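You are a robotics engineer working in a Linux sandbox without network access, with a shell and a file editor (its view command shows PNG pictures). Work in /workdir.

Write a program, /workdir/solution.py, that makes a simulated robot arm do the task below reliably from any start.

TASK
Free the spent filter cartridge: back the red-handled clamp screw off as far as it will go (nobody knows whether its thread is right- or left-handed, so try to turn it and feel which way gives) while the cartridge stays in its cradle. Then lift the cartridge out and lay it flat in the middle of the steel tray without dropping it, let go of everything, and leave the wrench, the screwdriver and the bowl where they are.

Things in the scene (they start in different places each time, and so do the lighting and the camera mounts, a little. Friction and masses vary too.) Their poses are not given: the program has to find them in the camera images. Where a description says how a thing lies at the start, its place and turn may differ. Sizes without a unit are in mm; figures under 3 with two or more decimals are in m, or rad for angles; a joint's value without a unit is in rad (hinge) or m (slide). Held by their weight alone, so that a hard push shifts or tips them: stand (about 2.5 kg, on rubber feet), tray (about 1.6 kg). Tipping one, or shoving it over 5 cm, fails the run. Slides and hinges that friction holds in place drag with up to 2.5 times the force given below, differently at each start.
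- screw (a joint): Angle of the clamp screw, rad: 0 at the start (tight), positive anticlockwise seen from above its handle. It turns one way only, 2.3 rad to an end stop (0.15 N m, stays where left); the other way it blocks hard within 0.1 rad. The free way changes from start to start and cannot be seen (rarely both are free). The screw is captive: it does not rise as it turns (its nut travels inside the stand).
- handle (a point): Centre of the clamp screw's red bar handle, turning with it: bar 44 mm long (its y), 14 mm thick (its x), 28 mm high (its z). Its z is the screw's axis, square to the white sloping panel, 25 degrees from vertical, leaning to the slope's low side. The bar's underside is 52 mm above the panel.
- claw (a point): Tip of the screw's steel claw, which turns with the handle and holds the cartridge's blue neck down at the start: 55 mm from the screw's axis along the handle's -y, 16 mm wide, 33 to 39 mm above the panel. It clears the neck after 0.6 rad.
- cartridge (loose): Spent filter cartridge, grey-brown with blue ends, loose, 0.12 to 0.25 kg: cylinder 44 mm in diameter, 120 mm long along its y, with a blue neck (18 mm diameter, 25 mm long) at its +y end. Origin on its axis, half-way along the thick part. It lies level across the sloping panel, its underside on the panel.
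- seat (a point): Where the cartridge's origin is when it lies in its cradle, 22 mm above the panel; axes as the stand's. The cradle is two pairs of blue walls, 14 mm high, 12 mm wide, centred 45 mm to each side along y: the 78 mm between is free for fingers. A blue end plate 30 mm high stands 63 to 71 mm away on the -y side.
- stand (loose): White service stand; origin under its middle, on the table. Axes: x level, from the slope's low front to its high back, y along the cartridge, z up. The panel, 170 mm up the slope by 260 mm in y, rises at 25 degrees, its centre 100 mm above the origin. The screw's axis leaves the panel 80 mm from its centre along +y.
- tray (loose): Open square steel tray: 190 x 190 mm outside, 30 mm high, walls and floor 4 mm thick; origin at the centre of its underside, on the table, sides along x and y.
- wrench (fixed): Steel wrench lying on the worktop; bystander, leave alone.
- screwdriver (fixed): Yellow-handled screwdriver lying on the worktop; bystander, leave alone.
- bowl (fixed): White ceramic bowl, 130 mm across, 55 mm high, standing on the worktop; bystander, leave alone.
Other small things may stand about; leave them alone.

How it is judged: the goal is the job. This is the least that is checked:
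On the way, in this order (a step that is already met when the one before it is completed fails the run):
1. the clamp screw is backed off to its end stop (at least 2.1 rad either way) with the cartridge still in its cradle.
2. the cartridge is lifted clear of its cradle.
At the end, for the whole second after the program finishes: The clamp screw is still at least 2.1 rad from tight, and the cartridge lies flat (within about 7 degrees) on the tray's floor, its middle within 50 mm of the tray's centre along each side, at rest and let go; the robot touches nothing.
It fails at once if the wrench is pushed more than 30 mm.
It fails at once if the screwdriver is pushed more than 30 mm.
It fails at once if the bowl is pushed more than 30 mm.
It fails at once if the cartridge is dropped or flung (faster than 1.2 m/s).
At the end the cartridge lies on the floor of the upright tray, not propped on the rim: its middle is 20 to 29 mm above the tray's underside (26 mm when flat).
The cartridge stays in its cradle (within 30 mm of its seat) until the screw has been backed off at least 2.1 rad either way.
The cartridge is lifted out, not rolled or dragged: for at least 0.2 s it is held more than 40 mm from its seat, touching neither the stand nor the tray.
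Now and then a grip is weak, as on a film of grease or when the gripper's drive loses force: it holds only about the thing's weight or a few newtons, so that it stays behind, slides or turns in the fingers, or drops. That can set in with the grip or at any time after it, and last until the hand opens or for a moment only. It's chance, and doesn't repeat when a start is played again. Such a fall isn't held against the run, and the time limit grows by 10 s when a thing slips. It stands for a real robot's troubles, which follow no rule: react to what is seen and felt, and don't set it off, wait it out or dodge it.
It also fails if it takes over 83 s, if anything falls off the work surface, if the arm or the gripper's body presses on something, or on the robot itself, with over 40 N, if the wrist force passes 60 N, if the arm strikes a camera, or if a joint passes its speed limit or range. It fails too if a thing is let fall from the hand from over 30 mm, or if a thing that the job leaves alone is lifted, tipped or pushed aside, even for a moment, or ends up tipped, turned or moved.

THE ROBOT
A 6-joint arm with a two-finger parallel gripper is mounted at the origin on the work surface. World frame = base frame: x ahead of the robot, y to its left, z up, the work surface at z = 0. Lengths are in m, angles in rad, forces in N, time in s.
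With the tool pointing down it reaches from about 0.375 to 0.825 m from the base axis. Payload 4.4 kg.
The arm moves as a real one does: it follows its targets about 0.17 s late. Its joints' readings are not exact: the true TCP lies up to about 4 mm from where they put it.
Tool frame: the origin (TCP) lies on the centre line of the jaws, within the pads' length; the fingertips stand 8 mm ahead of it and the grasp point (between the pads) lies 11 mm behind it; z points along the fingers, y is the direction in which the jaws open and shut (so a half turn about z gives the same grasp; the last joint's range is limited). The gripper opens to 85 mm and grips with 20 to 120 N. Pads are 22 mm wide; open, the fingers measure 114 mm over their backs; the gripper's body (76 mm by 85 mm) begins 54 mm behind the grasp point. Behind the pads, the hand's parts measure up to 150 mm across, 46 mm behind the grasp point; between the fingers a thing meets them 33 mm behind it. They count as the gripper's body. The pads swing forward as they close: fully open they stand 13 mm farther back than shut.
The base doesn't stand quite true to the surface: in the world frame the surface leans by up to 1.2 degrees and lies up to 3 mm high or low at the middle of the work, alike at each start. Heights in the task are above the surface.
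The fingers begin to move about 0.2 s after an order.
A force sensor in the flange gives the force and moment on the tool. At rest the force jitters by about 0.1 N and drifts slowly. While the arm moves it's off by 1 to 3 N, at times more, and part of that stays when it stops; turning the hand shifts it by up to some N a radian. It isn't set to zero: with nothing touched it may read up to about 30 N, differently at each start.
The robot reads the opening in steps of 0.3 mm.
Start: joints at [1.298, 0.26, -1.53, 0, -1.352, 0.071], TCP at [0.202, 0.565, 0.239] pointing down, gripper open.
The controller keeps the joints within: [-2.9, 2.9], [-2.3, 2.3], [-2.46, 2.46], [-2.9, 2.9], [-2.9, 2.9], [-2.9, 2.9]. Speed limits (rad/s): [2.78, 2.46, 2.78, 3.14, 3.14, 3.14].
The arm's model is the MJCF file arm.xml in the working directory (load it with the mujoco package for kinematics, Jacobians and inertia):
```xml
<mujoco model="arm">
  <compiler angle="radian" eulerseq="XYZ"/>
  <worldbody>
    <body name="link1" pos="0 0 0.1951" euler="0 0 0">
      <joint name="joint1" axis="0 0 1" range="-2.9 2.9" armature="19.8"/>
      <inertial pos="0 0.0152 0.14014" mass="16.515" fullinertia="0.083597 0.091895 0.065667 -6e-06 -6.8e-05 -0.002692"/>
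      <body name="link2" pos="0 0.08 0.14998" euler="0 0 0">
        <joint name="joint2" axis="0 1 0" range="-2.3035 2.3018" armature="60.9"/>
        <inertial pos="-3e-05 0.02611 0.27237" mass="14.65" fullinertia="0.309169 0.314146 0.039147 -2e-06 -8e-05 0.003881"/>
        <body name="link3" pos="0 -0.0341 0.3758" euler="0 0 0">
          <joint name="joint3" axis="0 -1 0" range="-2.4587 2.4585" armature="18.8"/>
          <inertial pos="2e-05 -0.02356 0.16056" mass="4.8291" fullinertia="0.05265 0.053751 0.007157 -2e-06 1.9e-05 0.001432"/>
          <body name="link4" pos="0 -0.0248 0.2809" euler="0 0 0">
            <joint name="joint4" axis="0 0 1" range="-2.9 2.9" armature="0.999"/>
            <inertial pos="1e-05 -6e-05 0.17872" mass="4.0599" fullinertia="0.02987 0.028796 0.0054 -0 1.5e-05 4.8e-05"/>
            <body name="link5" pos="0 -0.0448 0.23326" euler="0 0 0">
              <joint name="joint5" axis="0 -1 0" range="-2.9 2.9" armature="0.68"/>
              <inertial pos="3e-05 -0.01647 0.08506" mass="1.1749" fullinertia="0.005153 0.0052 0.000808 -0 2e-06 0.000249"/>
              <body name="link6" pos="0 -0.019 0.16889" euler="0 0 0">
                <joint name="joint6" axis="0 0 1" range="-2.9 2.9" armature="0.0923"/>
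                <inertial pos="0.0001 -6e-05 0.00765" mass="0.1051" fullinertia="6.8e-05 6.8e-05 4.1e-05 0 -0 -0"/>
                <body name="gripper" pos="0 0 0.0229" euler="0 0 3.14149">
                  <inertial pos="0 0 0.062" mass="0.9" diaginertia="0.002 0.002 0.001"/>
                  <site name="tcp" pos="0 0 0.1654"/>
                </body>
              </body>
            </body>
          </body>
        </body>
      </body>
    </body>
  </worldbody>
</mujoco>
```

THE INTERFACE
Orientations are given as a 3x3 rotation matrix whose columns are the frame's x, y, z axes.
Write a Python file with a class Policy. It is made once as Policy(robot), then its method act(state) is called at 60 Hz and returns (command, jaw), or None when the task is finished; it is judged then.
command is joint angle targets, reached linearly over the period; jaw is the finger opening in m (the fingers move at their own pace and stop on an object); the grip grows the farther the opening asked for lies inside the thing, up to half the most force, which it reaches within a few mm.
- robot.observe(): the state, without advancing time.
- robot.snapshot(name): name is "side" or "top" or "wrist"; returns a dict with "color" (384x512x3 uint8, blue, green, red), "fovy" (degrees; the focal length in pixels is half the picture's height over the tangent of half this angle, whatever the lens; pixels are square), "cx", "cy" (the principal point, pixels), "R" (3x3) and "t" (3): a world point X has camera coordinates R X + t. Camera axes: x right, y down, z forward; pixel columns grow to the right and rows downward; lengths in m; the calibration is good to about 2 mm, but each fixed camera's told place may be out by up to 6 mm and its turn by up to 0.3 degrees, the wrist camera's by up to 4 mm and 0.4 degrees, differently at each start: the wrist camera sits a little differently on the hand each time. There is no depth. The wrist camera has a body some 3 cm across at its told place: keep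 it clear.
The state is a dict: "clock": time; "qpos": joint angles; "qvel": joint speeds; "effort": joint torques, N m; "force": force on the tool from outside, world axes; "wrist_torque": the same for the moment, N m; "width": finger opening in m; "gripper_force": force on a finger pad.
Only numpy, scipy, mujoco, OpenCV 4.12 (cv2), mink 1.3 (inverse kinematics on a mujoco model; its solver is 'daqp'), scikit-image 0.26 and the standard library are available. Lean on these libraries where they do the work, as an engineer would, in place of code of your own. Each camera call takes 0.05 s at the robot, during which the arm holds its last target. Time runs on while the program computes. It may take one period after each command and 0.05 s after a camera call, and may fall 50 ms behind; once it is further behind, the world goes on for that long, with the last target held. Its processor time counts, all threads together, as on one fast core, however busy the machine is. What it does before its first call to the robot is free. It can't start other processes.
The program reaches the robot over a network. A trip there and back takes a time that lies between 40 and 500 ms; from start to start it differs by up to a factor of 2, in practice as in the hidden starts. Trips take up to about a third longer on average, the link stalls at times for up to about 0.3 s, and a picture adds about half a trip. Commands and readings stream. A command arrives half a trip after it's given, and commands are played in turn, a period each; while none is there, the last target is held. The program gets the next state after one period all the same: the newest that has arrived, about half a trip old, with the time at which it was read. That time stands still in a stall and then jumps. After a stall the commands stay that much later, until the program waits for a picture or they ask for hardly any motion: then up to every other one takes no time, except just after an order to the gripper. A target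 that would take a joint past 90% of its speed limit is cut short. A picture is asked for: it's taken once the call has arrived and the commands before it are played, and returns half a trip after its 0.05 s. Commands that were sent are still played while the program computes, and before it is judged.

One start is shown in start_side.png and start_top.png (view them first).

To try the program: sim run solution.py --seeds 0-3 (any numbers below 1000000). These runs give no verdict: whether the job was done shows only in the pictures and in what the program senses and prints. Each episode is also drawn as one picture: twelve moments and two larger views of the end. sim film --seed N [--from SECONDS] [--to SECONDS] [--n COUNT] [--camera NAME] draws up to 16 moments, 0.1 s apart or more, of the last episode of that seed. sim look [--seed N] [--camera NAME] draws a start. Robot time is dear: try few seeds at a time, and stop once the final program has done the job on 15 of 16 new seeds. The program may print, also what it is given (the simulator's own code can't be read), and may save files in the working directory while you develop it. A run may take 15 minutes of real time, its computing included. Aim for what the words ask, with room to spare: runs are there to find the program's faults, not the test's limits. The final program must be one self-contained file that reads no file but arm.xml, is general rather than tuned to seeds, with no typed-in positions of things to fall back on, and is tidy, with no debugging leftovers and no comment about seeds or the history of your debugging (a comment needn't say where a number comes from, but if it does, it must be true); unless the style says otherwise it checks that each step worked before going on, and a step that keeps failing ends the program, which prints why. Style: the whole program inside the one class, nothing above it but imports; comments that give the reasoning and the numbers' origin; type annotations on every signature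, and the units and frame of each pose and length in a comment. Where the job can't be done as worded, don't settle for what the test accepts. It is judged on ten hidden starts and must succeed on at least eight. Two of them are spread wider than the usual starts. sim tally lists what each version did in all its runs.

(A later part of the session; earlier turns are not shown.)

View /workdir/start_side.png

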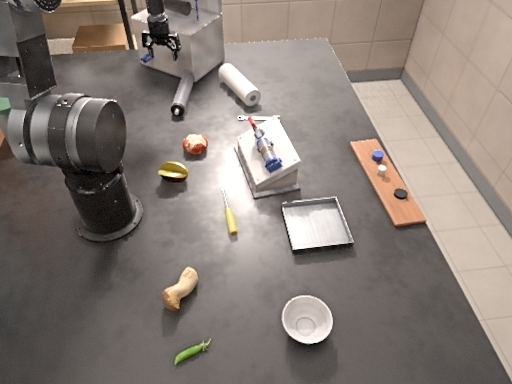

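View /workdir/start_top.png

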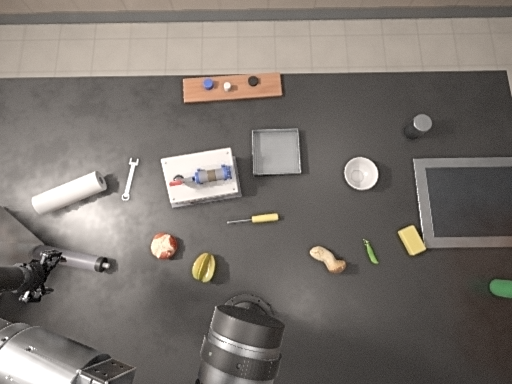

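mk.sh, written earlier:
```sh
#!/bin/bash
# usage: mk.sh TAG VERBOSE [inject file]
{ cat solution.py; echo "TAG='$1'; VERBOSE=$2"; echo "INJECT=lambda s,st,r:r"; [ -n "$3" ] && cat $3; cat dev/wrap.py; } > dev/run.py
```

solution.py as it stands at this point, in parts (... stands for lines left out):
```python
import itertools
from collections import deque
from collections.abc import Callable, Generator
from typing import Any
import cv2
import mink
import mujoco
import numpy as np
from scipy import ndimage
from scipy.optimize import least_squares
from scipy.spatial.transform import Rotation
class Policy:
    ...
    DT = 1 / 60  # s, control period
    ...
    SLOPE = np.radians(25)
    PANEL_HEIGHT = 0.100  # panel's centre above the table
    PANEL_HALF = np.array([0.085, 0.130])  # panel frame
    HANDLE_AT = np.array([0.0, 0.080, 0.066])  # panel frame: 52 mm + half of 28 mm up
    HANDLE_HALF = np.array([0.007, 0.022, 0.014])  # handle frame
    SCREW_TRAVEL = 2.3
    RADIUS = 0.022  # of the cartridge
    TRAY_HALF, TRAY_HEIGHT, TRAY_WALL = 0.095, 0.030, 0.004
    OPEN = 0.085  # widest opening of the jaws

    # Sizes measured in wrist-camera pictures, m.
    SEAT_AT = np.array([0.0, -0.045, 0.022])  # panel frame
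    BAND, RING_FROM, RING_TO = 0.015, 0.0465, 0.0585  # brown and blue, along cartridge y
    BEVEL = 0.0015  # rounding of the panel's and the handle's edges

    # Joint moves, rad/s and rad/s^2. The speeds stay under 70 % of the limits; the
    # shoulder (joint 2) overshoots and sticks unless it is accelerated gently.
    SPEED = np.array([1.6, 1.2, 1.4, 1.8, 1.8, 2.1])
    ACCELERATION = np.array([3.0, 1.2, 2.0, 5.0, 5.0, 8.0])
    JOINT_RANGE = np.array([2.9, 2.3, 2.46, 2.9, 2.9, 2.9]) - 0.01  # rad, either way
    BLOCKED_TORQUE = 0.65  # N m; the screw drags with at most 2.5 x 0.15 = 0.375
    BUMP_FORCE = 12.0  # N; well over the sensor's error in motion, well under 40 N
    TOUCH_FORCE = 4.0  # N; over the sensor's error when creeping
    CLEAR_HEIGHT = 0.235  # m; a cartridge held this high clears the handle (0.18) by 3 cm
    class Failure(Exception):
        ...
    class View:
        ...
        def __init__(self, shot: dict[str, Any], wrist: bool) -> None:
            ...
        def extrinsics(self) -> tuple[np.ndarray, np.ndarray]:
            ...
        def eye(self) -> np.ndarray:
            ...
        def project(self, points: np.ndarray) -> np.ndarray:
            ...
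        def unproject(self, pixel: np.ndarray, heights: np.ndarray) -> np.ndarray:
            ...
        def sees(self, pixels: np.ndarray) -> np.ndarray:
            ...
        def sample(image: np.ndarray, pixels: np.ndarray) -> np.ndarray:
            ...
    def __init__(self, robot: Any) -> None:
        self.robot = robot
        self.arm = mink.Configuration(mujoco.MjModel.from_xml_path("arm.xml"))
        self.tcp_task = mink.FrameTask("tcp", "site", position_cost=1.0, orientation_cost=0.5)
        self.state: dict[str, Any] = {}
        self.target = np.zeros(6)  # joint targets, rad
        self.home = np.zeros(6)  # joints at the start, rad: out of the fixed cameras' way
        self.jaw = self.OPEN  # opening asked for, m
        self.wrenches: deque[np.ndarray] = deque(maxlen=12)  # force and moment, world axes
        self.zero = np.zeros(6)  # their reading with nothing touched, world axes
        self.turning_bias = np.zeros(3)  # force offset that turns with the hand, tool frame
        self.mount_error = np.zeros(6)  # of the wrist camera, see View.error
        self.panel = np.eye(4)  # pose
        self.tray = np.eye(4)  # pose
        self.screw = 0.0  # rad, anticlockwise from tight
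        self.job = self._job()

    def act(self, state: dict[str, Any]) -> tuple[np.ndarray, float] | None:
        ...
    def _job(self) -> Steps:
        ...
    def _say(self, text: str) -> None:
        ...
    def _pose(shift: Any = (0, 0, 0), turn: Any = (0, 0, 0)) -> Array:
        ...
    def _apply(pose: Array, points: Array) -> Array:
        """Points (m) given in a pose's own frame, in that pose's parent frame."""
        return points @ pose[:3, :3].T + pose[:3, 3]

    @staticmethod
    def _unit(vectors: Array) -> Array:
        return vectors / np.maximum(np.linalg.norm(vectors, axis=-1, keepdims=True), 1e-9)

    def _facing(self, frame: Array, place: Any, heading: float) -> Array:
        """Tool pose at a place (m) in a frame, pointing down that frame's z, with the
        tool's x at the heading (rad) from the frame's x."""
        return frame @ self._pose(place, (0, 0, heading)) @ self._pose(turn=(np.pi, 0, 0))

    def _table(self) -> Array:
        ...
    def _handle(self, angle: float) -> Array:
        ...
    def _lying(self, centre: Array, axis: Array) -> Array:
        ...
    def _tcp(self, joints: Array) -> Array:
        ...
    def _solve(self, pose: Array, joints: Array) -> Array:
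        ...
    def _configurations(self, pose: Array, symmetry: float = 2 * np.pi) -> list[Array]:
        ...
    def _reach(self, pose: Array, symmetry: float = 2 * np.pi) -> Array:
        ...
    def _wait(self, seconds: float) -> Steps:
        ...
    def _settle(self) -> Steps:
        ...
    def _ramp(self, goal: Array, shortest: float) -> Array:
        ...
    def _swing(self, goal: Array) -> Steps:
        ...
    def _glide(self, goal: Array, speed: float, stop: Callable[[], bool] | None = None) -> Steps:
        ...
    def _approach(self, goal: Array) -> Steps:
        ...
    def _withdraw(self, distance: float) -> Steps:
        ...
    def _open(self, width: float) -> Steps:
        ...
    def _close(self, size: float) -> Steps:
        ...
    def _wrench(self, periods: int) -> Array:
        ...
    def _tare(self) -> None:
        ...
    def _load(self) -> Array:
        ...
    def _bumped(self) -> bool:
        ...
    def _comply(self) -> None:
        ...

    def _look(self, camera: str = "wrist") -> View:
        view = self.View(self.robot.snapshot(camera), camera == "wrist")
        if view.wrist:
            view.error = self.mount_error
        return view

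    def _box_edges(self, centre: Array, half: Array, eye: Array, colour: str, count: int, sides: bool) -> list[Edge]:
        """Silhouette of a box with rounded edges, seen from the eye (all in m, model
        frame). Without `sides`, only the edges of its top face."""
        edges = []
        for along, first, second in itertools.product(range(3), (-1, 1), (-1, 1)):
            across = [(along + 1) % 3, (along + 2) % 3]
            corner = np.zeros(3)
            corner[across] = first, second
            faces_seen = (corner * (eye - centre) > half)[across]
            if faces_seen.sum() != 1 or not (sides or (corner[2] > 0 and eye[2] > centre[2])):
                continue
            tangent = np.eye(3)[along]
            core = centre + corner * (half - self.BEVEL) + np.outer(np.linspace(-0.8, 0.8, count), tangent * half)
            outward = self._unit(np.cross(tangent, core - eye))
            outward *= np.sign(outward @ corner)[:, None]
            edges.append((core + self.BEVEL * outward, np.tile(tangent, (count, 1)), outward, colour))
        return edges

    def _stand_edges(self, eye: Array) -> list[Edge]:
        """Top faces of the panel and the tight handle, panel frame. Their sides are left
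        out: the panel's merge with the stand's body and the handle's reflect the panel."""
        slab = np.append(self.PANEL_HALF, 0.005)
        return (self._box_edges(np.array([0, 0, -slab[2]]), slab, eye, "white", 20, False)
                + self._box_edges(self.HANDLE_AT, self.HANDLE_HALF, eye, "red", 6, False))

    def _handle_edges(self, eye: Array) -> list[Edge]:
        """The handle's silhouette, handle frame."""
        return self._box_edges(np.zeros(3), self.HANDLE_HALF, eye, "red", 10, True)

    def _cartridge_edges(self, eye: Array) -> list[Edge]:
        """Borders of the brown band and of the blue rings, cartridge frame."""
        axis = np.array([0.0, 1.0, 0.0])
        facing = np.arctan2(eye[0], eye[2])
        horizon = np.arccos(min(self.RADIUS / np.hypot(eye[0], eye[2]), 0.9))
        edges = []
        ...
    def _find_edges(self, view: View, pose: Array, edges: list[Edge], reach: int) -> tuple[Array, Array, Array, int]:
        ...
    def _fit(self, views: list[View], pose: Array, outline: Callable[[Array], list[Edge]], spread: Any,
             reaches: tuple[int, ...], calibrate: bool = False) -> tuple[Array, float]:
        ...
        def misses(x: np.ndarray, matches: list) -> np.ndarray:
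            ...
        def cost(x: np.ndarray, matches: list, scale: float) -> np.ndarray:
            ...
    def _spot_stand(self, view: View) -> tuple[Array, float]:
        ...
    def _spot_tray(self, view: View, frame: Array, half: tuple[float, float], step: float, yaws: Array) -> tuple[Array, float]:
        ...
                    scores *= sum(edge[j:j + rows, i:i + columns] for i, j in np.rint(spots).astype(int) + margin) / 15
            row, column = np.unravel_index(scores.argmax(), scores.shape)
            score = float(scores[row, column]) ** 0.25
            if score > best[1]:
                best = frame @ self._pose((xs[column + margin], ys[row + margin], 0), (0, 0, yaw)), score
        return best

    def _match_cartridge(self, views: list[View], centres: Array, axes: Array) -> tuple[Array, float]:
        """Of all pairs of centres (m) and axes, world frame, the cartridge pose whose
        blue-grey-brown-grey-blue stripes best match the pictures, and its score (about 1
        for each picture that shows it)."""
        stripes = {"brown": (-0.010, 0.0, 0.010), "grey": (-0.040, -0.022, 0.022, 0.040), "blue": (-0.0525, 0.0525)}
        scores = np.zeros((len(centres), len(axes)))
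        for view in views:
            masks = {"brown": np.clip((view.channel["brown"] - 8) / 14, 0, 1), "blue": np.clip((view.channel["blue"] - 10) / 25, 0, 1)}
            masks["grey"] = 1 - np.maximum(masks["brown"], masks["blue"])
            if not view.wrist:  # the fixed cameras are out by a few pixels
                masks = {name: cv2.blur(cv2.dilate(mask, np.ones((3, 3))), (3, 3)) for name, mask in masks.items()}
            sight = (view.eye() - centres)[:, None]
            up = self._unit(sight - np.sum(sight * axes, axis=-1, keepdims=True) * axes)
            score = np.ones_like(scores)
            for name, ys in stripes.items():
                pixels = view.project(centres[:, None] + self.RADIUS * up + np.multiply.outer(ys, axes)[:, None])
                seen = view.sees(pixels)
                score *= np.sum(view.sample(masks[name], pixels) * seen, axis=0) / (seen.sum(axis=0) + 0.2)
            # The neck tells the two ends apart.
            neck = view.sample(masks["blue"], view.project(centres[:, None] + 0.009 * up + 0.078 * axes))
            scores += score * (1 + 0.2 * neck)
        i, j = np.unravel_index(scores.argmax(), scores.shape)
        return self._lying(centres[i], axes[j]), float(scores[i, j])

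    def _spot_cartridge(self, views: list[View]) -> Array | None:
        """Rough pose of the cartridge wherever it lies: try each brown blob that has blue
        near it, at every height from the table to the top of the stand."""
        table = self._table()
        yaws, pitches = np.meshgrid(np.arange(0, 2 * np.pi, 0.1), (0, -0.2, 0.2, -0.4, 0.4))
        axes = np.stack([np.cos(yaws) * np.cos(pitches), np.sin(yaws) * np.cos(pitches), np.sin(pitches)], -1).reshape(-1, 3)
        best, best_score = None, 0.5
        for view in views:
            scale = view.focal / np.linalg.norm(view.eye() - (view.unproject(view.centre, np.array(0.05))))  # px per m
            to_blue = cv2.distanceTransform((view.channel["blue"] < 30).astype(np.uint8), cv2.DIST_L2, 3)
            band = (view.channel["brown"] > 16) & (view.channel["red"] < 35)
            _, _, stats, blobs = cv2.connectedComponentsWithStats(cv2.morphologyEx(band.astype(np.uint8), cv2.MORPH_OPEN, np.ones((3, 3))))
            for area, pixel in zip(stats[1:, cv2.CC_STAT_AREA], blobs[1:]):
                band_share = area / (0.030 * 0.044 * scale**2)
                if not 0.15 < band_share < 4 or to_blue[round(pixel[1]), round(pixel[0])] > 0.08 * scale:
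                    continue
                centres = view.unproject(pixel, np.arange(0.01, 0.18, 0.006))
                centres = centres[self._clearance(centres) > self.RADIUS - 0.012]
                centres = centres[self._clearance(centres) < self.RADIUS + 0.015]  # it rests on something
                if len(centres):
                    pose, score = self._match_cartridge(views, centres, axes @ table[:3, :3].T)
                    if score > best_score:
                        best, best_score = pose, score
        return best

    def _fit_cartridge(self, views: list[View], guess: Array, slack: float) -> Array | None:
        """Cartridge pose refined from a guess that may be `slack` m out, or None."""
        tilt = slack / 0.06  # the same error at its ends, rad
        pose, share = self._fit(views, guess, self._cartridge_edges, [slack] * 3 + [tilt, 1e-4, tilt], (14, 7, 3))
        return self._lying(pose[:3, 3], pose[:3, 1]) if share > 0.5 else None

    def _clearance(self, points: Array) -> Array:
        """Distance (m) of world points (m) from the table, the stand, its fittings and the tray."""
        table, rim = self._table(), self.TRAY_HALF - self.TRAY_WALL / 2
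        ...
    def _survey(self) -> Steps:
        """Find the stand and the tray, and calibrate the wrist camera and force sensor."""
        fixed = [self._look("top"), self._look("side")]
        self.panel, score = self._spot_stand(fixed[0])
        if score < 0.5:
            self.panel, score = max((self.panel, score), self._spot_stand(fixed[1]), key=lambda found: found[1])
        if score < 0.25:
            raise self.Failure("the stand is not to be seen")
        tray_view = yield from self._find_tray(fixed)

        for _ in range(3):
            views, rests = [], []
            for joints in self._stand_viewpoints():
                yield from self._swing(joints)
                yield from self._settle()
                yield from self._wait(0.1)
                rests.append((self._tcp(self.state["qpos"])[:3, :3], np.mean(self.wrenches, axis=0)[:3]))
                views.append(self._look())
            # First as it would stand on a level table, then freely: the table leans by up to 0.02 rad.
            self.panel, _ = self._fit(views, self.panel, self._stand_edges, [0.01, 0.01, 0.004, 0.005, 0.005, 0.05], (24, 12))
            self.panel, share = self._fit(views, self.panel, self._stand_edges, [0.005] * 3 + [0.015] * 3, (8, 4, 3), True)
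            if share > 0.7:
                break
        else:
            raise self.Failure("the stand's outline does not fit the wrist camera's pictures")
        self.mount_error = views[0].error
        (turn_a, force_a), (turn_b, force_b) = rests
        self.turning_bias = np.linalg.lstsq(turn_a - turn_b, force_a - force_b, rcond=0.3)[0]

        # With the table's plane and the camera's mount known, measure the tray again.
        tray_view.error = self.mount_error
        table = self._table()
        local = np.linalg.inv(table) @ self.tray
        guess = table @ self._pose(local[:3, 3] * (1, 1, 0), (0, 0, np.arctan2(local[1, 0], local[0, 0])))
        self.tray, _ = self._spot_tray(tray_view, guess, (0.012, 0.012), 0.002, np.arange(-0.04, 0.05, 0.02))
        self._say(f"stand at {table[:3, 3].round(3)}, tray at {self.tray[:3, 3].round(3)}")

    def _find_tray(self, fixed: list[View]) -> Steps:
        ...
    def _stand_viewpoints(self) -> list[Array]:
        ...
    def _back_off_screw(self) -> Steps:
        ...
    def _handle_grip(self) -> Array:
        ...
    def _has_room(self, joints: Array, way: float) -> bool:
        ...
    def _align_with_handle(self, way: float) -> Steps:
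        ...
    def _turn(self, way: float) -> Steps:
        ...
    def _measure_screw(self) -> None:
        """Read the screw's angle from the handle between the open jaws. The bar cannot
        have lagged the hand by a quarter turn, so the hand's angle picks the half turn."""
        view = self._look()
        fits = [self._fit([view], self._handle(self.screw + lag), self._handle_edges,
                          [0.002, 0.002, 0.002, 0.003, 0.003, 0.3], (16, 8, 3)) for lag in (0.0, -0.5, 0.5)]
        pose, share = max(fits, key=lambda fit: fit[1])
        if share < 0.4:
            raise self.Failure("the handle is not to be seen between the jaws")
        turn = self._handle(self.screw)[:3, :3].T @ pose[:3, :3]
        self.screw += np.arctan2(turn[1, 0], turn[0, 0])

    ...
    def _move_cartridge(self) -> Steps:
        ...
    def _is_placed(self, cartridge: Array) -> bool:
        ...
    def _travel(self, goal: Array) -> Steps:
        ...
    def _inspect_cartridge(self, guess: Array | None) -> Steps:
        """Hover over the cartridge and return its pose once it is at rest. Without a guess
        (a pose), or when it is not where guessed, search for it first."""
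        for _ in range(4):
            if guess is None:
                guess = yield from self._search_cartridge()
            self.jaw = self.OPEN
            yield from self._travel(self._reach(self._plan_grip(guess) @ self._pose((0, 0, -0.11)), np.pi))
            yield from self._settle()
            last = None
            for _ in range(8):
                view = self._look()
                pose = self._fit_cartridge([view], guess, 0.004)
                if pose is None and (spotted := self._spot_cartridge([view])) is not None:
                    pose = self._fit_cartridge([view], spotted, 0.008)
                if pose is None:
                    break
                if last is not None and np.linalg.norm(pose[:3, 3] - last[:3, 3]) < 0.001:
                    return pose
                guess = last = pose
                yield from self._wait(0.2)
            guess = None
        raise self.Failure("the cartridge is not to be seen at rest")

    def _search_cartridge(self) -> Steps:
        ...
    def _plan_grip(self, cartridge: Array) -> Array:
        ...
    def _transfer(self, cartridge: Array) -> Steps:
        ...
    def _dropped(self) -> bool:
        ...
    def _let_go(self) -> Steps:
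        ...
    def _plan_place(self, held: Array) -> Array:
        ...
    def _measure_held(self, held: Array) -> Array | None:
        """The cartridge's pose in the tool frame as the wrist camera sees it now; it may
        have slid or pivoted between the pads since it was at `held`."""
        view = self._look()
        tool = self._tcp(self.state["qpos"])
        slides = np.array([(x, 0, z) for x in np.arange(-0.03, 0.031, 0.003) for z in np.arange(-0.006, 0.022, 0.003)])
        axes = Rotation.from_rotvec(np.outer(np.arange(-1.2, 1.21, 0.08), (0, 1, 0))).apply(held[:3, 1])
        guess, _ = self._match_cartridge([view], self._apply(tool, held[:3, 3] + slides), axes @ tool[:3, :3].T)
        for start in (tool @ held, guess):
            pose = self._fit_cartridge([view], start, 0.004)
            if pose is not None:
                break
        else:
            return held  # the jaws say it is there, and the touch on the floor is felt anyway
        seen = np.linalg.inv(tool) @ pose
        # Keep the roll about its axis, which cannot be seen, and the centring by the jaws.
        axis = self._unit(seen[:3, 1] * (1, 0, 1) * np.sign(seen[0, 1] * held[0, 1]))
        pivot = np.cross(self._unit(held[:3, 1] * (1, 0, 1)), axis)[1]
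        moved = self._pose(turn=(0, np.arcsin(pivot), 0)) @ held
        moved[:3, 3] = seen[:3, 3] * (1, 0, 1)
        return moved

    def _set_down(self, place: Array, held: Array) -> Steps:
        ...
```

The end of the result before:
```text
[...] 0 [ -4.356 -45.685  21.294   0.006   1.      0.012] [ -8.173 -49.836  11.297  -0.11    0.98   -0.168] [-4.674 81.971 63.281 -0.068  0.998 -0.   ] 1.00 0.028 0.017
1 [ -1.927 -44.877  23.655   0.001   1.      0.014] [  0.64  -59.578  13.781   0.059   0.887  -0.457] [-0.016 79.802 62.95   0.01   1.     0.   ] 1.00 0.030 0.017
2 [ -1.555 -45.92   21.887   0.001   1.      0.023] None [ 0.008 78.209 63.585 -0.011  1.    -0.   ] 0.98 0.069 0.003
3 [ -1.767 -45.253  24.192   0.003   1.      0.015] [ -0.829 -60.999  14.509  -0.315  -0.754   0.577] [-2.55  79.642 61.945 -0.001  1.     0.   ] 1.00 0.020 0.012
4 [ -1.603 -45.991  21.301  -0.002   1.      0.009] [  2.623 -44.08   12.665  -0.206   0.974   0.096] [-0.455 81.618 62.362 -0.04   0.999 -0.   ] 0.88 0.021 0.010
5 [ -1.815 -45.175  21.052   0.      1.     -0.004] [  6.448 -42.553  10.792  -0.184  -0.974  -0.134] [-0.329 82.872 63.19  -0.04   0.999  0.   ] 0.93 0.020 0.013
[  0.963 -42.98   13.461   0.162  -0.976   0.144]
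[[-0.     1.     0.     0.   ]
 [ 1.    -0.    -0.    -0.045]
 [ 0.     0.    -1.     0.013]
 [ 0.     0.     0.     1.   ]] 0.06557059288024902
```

```bash
cd /workdir; cat > dev/ed.py <<'E'
import re
def rep(a,b):
    s=open('solution.py').read(); assert s.count(a)==1,(s.count(a),a); open('solution.py','w').write(s.replace(a,b))
def method(name,new):
    s=open('solution.py').read(); i=s.index(f'    def {name}(')
    m=re.search(r'\n    (def |# ---|@static)',s[i+5:]); j=i+5+m.start()+1 if m else len(s)
    open('solution.py','w').write(s[:i]+(new.strip('\n')+('\n\n' if m else '\n') if new else '')+s[j:])
E
cat > /tmp/e.py <<'E'
import sys; sys.path.insert(0,'dev')
from ed import *
method('_box_edges','''
    def _top_edges(self, centre: Array, half: Array, eye: Array, colour: str, count: int) -> list[Edge]:
        """The rounded edges of a box's top face, given by its centre and half sizes, that
        are on the silhouette seen from the eye (all in m, model frame). Side faces are
        no use: the panel's merge with the stand's body and the handle's mirror the panel."""
        edges = []
        for across, sign in itertools.product((0, 1), (-1, 1)):
            if sign * (eye - centre)[across] > half[across]:
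                continue
            tangent, side = np.eye(3)[1 - across], sign * np.eye(3)[across]
            core = centre + side * (half[across] - self.BEVEL) - (0, 0, self.BEVEL)
            core = core + np.outer(np.linspace(-0.8, 0.8, count), tangent * half[1 - across])
            outward = self._unit(np.cross(tangent, core - eye))
            outward *= np.sign(outward @ side)[:, None]
            edges.append((core + self.BEVEL * outward, np.tile(tangent, (count, 1)), outward, colour))
        return edges
''')
method('_stand_edges','''
    def _stand_edges(self, eye: Array) -> list[Edge]:
        """Outline of the panel and of the tight handle, panel frame."""
        top = self.HANDLE_AT + self.HANDLE_HALF * (0, 0, 1)
        return (self._top_edges(np.zeros(3), self.PANEL_HALF, eye, "white", 20)
                + self._top_edges(top, self.HANDLE_HALF, eye, "red", 6))
''')
method('_handle_edges','''
    def _handle_edges(self, eye: Array) -> list[Edge]:
        """Outline of the handle, handle frame."""
        return self._top_edges(self.HANDLE_HALF * (0, 0, 1), self.HANDLE_HALF, eye, "red", 16)
''')
method('_match_cartridge','''
    def _match_cartridge(self, views: list[View], centres: Array, axes: Array) -> tuple[Array, float]:
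        """Of candidate centres (m) and axes, world frame, one row each, the cartridge pose
        whose blue-grey-brown-grey-blue stripes best match the pictures, and its score
        (about 1 for each picture that shows it)."""
        stripes = {"brown": (-0.011, 0.0, 0.011), "grey": (-0.041, -0.020, 0.020, 0.041), "blue": (-0.055, -0.05, 0.05, 0.055)}
        scores = np.zeros(len(centres))
        for view in views:
            masks = {"brown": np.clip((view.channel["brown"] - 8) / 14, 0, 1), "blue": np.clip((view.channel["blue"] - 10) / 25, 0, 1)}
            masks["grey"] = 1 - np.maximum(masks["brown"], masks["blue"])
            if not view.wrist:  # the fixed cameras are out by a few pixels
                masks = {name: cv2.blur(cv2.dilate(mask, np.ones((3, 3))), (3, 3)) for name, mask in masks.items()}
            near = self._across(view.eye() - centres, axes)
            side = np.cross(axes, near)
            lines = centres + self.RADIUS * np.array([np.cos(a) * near + np.sin(a) * side for a in (-0.7, 0, 0.7)])
            score = np.ones_like(scores)
            for name, ys in stripes.items():
                pixels = view.project(lines[:, None] + np.multiply.outer(ys, axes))
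                seen = view.sees(pixels)
                score *= np.sum(view.sample(masks[name], pixels) * seen, axis=(0, 1)) / (seen.sum(axis=(0, 1)) + 0.5)
            # The neck tells the two ends apart.
            scores += score * (1 + 0.2 * view.sample(masks["blue"], view.project(centres + 0.009 * near + 0.078 * axes)))
        best = scores.argmax()
        alike = (scores >= 0.9 * scores[best]) & (axes @ axes[best] > 0.8)
        return self._lying(centres[alike].mean(axis=0), self._unit(axes[alike].mean(axis=0))), float(scores[best])
''')
method('_spot_cartridge','''
    def _spot_cartridge(self, views: list[View]) -> Array | None:
        """Rough pose of the cartridge wherever it lies, or None: try each brown blob that
        has blue near it, at every height at which something could hold it up."""
        directions = np.array([(np.cos(yaw) * np.cos(pitch), np.sin(yaw) * np.cos(pitch), np.sin(pitch))
                               for yaw in np.arange(0, 2 * np.pi, 0.1) for pitch in (0, -0.2, 0.2, -0.4, 0.4)])
        best, best_score = None, 0.4
        for view in views:
            to_blue = cv2.distanceTransform((view.channel["blue"] < 30).astype(np.uint8), cv2.DIST_L2, 3)
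            band = ((view.channel["brown"] > 16) & (view.channel["red"] < 35)).astype(np.uint8)
            _, _, stats, blobs = cv2.connectedComponentsWithStats(cv2.morphologyEx(band, cv2.MORPH_OPEN, np.ones((3, 3))))
            for area, pixel in zip(stats[1:, cv2.CC_STAT_AREA], blobs[1:]):
                points = view.unproject(pixel, np.arange(0.03, 0.19, 0.008))
                scale = view.focal / np.linalg.norm(points - view.eye(), axis=1)  # px per m
                share = area / (4 * self.BAND * self.RADIUS * scale**2)  # of the band seen square on
                points = points[(share > 0.25) & (share < 2) & (to_blue[round(pixel[1]), round(pixel[0])] < 0.07 * scale)]
                if not len(points):
                    continue
                # The blob's middle lies pi/4 of the radius in front of the axis.
                points, axes = np.repeat(points, len(directions), axis=0), np.tile(directions, (len(points), 1))
                centres = points - np.pi / 4 * self.RADIUS * self._across(view.eye() - points, axes)
                gap = self._clearance(centres + np.multiply.outer((-0.04, 0, 0.04), axes)).min(axis=0) - self.RADIUS
                resting = np.abs(gap) < 0.009
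                if resting.any():
                    pose, score = self._match_cartridge(views, centres[resting], axes[resting])
                    if score > best_score:
                        best, best_score = pose, score
        return best
''')
rep('''    def _facing(''','''    def _across(self, vectors: Array, axes: Array) -> Array:
        """Unit vectors along the parts of the vectors that are square to the unit axes."""
        return self._unit(vectors - np.sum(vectors * axes, axis=-1, keepdims=True) * axes)

    def _facing(''')
rep('''        guess, _ = self._match_cartridge([view], self._apply(tool, held[:3, 3] + slides), axes @ tool[:3, :3].T)
''','''        centres = np.repeat(self._apply(tool, held[:3, 3] + slides), len(axes), axis=0)
        guess, _ = self._match_cartridge([view], centres, np.tile(axes @ tool[:3, :3].T, (len(slides), 1)))
''')
rep("        self.robot = robot\n","        cv2.setNumThreads(1)  # every thread's time counts against the program\n        self.robot = robot\n")
rep("BEVEL = 0.0015","BEVEL = 0.002")
E
python /tmp/e.py; python dev/off1.py | grep -v '^ \['; dev/mk.sh a 1; sim run dev/run.py --seeds 0-1
```

```text
top [0.509 0.086 0.1  ] 1.0 [ 0.698 -0.172  0.   ] 1.4000000000000001 0.7151998878481608 0.05237007141113281 0.22564697265625
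side [0.51  0.095 0.1  ] 0.8966967463493347 [ 0.702 -0.168  0.   ] 1.4000000000000001 0.8288702051521601 0.008389711380004883 0.12576961517333984
0.5683060109289617
0.9340659340659341 [480.669 159.57  161.902] [[ -7.12  -17.022 999.83 ]
0 [ -5.784 -45.978  20.105   0.001   1.     -0.011] [  0.403 -42.913  29.679   0.069   0.997  -0.024] [-0.977 79.818 66.795 -0.004  1.     0.   ] 1.00 0.025 0.115
1 [ -0.263 -46.979  19.94   -0.015   1.     -0.005] [ -1.366 -30.271  47.798   0.02   -0.977  -0.211] [-0.009 79.43  61.82   0.003  1.     0.   ] 1.00 0.030 0.100
2 [ -0.937 -46.049  21.794  -0.003   1.      0.021] None [-0.292 79.534 66.224  0.005  1.     0.   ] 1.00 0.023 0.031
3 [ -3.014 -46.634  21.437  -0.001   1.     -0.003] [  1.152 -37.804  35.871  -0.035  -0.996  -0.087] [-2.388 80.028 61.447 -0.001  1.    -0.   ] 1.00 0.027 0.052
4 [ -2.61  -45.483  21.717   0.007   1.     -0.017] None [ 0.316 80.651 66.274  0.001  1.     0.   ] 1.00 0.031 0.102
5 [ -2.117 -44.347  19.802   0.      1.     -0.012] [ -0.959 -48.736  29.479  -0.006   0.972  -0.236] [ 0.245 80.287 66.166 -0.012  1.     0.   ] 1.00 0.028 0.086
[  3.59  -38.184  25.883   0.019  -0.995  -0.101]
[[ 0.     1.     0.     0.   ]
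top [0.6   0.064 0.1  ] 1.0 [ 0.558 -0.252  0.   ] 0.09999999999999999 0.7188398578791934 0.053251028060913086 0.3322596549987793
side [0.604 0.063 0.1  ] 0.9655233025550842 [ 0.55 -0.26  0.  ] 0.09999999999999999 0.8563210765068682 0.007880926132202148 0.12883782386779785
0.4835164835164835
0.8516483516483516 [592.244 145.082 164.365] [[ -5.642 -10.094 999.933]
0 [ -3.72  -45.181  19.465   0.007   1.      0.007] [  0.103 -42.443  27.829   0.087   0.996   0.01 ] [-0.053 79.888 66.012 -0.021  1.    -0.   ] 1.00 0.028 0.069
1 [ -1.653 -45.448  21.838  -0.      1.      0.015] [ -1.737 -31.673  44.721  -0.005  -0.979  -0.205] [ 0.313 79.581 61.991  0.003  1.     0.   ] 1.00 0.036 0.055
2 [ -2.77  -43.896  22.984   0.027   0.999   0.036] None [ 0.574 79.681 66.233  0.004  1.    -0.   ] 1.00 0.028 0.007
3 [ -1.663 -46.068  21.354   0.002   1.      0.013] [ -0.319 -41.554  29.294  -0.02   -0.997  -0.073] [-0.893 79.478 61.997 -0.005  1.     0.   ] 1.00 0.028 0.049
4 [ -2.255 -45.881  20.802   0.006   1.      0.002] None [ 0.417 79.937 65.915 -0.004  1.     0.   ] 1.00 0.031 0.053
5 [ -1.404 -44.849  18.877   0.      1.     -0.002] [ -1.365 -49.646  30.606   0.021   0.97   -0.242] [-0.12  80.239 66.179 -0.026  1.     0.   ] 1.00 0.025 0.087
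[ -5.282 -38.469  17.438  -0.01   -1.      0.017]
[[ 0.     1.     0.     0.   ]
top [ 0.623 -0.098  0.1  ] 1.0 [0.654 0.256 0.   ] 1.55 0.7925697935936155 0.024040699005126953 0.2902395725250244
side [ 0.622 -0.101  0.1  ] 1.0 [0.658 0.256 0.   ] 1.5 0.6860354124428615 0.00817251205444336 0.12428140640258789
0.2896174863387978
0.9470899470899471 [559.8   -50.421 160.253] [[  -9.449  -15.947  999.828]
0 [ -4.287 -45.608  21.094   0.007   1.      0.013] [  0.341 -46.674  23.659   0.      0.999  -0.047] [-1.067 79.639 66.748 -0.009  1.     0.   ] 1.00 0.033 0.048
1 [ -1.959 -44.463  23.997  -0.      1.      0.02 ] [ -0.18  -32.343  44.457   0.015  -0.976  -0.218] [ 0.01  79.777 62.381  0.007  1.     0.   ] 1.00 0.049 0.048
2 [ -1.38  -45.81   21.635  -0.001   1.      0.023] None [-0.52  79.613 66.163 -0.004  1.     0.   ] 1.00 0.028 0.007
3 [ -1.797 -45.21   23.892   0.003   1.      0.015] [  2.838 -42.897  28.221   0.009  -0.998  -0.068] [-1.185 79.671 63.536 -0.001  1.     0.   ] 1.00 0.046 0.050
4 [ -1.505 -45.93   20.84   -0.004   1.      0.008] None [ 0.001 79.911 65.958  0.008  1.     0.   ] 1.00 0.081 0.012
5 [ -1.827 -45.091  20.676   0.      1.     -0.003] None [ 0.011 80.375 66.249 -0.013  1.     0.   ] 1.00 0.027 0.099
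[  1.774 -37.182  18.639   0.023  -1.     -0.001]
[[ 0.     1.     0.     0.   ]
seed 0: ran (35.72 s, 0.24 s of it while the program computed)
  peaks (forces smoothed over 0.04 s; joint_speed as a share of its limit): {'wrist_N': 55.2, 'joint_speed': 0.66}
  printed:
          tray [ 0.558 -0.252  0.   ] 0.72
          tray [ 0.5499 -0.2518  0.    ] 0.91
          fit _stand_edges share 0.49 [-3.7 -4.7  9. ] [ 0.006  0.004 -0.011] 
          fit _stand_edges share 0.86 [ 2.1  0.8 -4.1] [ 0.002 -0.007  0.001] [ 0.6  2.1  1.2 -0.5 -1.8 -0.6]
          tray [ 5.541e-01 -2.534e-01  3.000e-04] 0.90
      8.6 s  stand at [0.597 0.062 0.004], tray at [ 0.554 -0.253  0.   ]
          fit _handle_edges share 1.00 [ 0.2 -0.4  0.3] [0.    0.    0.015] 
          fit _handle_edges share 1.00 [ 0.3 -0.3  0.3] [-0.     0.     0.514] 
          fit _handle_edges share 1.00 [-0.1 -0.4  0.3] [ 0.     0.    -0.484] 
     18.5 s  screw at -2.30 rad, blocked
          fit _cartridge_edges share 0.82 [-2.1  1.3 -1.4] [0.001 0.    0.004] 
          fit _cartridge_edges share 0.80 [ 0.1  0.1 -0.1] [0.004 0.    0.001] 
          fit _cartridge_edges share 0.74 [-1.6 -0.9  0.7] [-0.017 -0.    -0.008] 
          held [ 1.1  0.  -9.7] [-1.    0.    0.02] touch at [-4.5 -4.3 24.6] F [-0.2  1.1  5.3]
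          fit _cartridge_edges share 0.95 [-1.   0.3 -2.5] [-0.005 -0.    -0.   ] 
          fit _cartridge_edges share 0.95 [-0.  0.  0.] [-0.    -0.     0.001] 
          in tray [-5.4 -2.6 24.2] tilt -0.3 True
     34.2 s  done: the screw is at its end stop and the cartridge lies in the tray
        data/r_a_596_61.pkl
seed 1: ran (34.95 s, 0.42 s of it while the program computed)
  peaks (forces smoothed over 0.04 s; joint_speed as a share of its limit): {'wrist_N': 19.17, 'joint_speed': 0.66}
  printed:
          tray [0.654 0.256 0.   ] 0.79
          tray [0.653 0.254 0.   ] 0.81
          fit _stand_edges share 0.27 [-3.4 -6.4  2.4] [ 0.003 -0.    -0.026] 
          fit _stand_edges share 0.95 [ 1.  -0.  -1.2] [-0.009 -0.016 -0.007] [-2.6  1.1  0.5 -3.3 -2.3  0.4]
          tray [0.6589 0.2518 0.006 ] 0.81
      8.6 s  stand at [ 0.625 -0.104  0.   ], tray at [0.659 0.252 0.006]
          fit _handle_edges share 1.00 [ 0.4 -0.3 -0.2] [ 0.     0.    -0.011] 
          fit _handle_edges share 1.00 [ 0.4 -0.1 -0.3] [0.    0.    0.488] 
          fit _handle_edges share 1.00 [ 0.2 -0.4 -0.2] [ 0.     0.    -0.509] 
     18.2 s  screw at +2.30 rad, blocked
          fit _cartridge_edges share 0.75 [-0.8  0.6 -0. ] [0.007 0.    0.   ] 
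          fit _cartridge_edges share 0.75 [ 0.2 -0.1 -0.2] [-0.003  0.    -0.002] 
          fit _cartridge_edges share 0.67 [-0.5 -0.3  1. ] [0.003 0.    0.007] 
          held [ 0.1 -0.  -9.3] [ 1.     0.001 -0.006] touch at [-4.2 -4.7 25.9] F [-0.1 -1.1  5.7]
          fit _cartridge_edges share 0.87 [-0.   0.  -0.8] [0.003 0.    0.008] 
          fit _cartridge_edges share 0.88 [ 0.1 -0.2 -0.3] [-0.003  0.    -0.003] 
          in tray [-4.5 -4.1 25. ] tilt 0.2 True
     33.3 s  done: the screw is at its end stop and the cartridge lies in the tray
        data/r_a_624_-105.pkl
seed 0 drawn, picture: /workdir/pics/film_7_0.png
seed 1 drawn, picture: /workdir/pics/film_7_1.png
2 run
```

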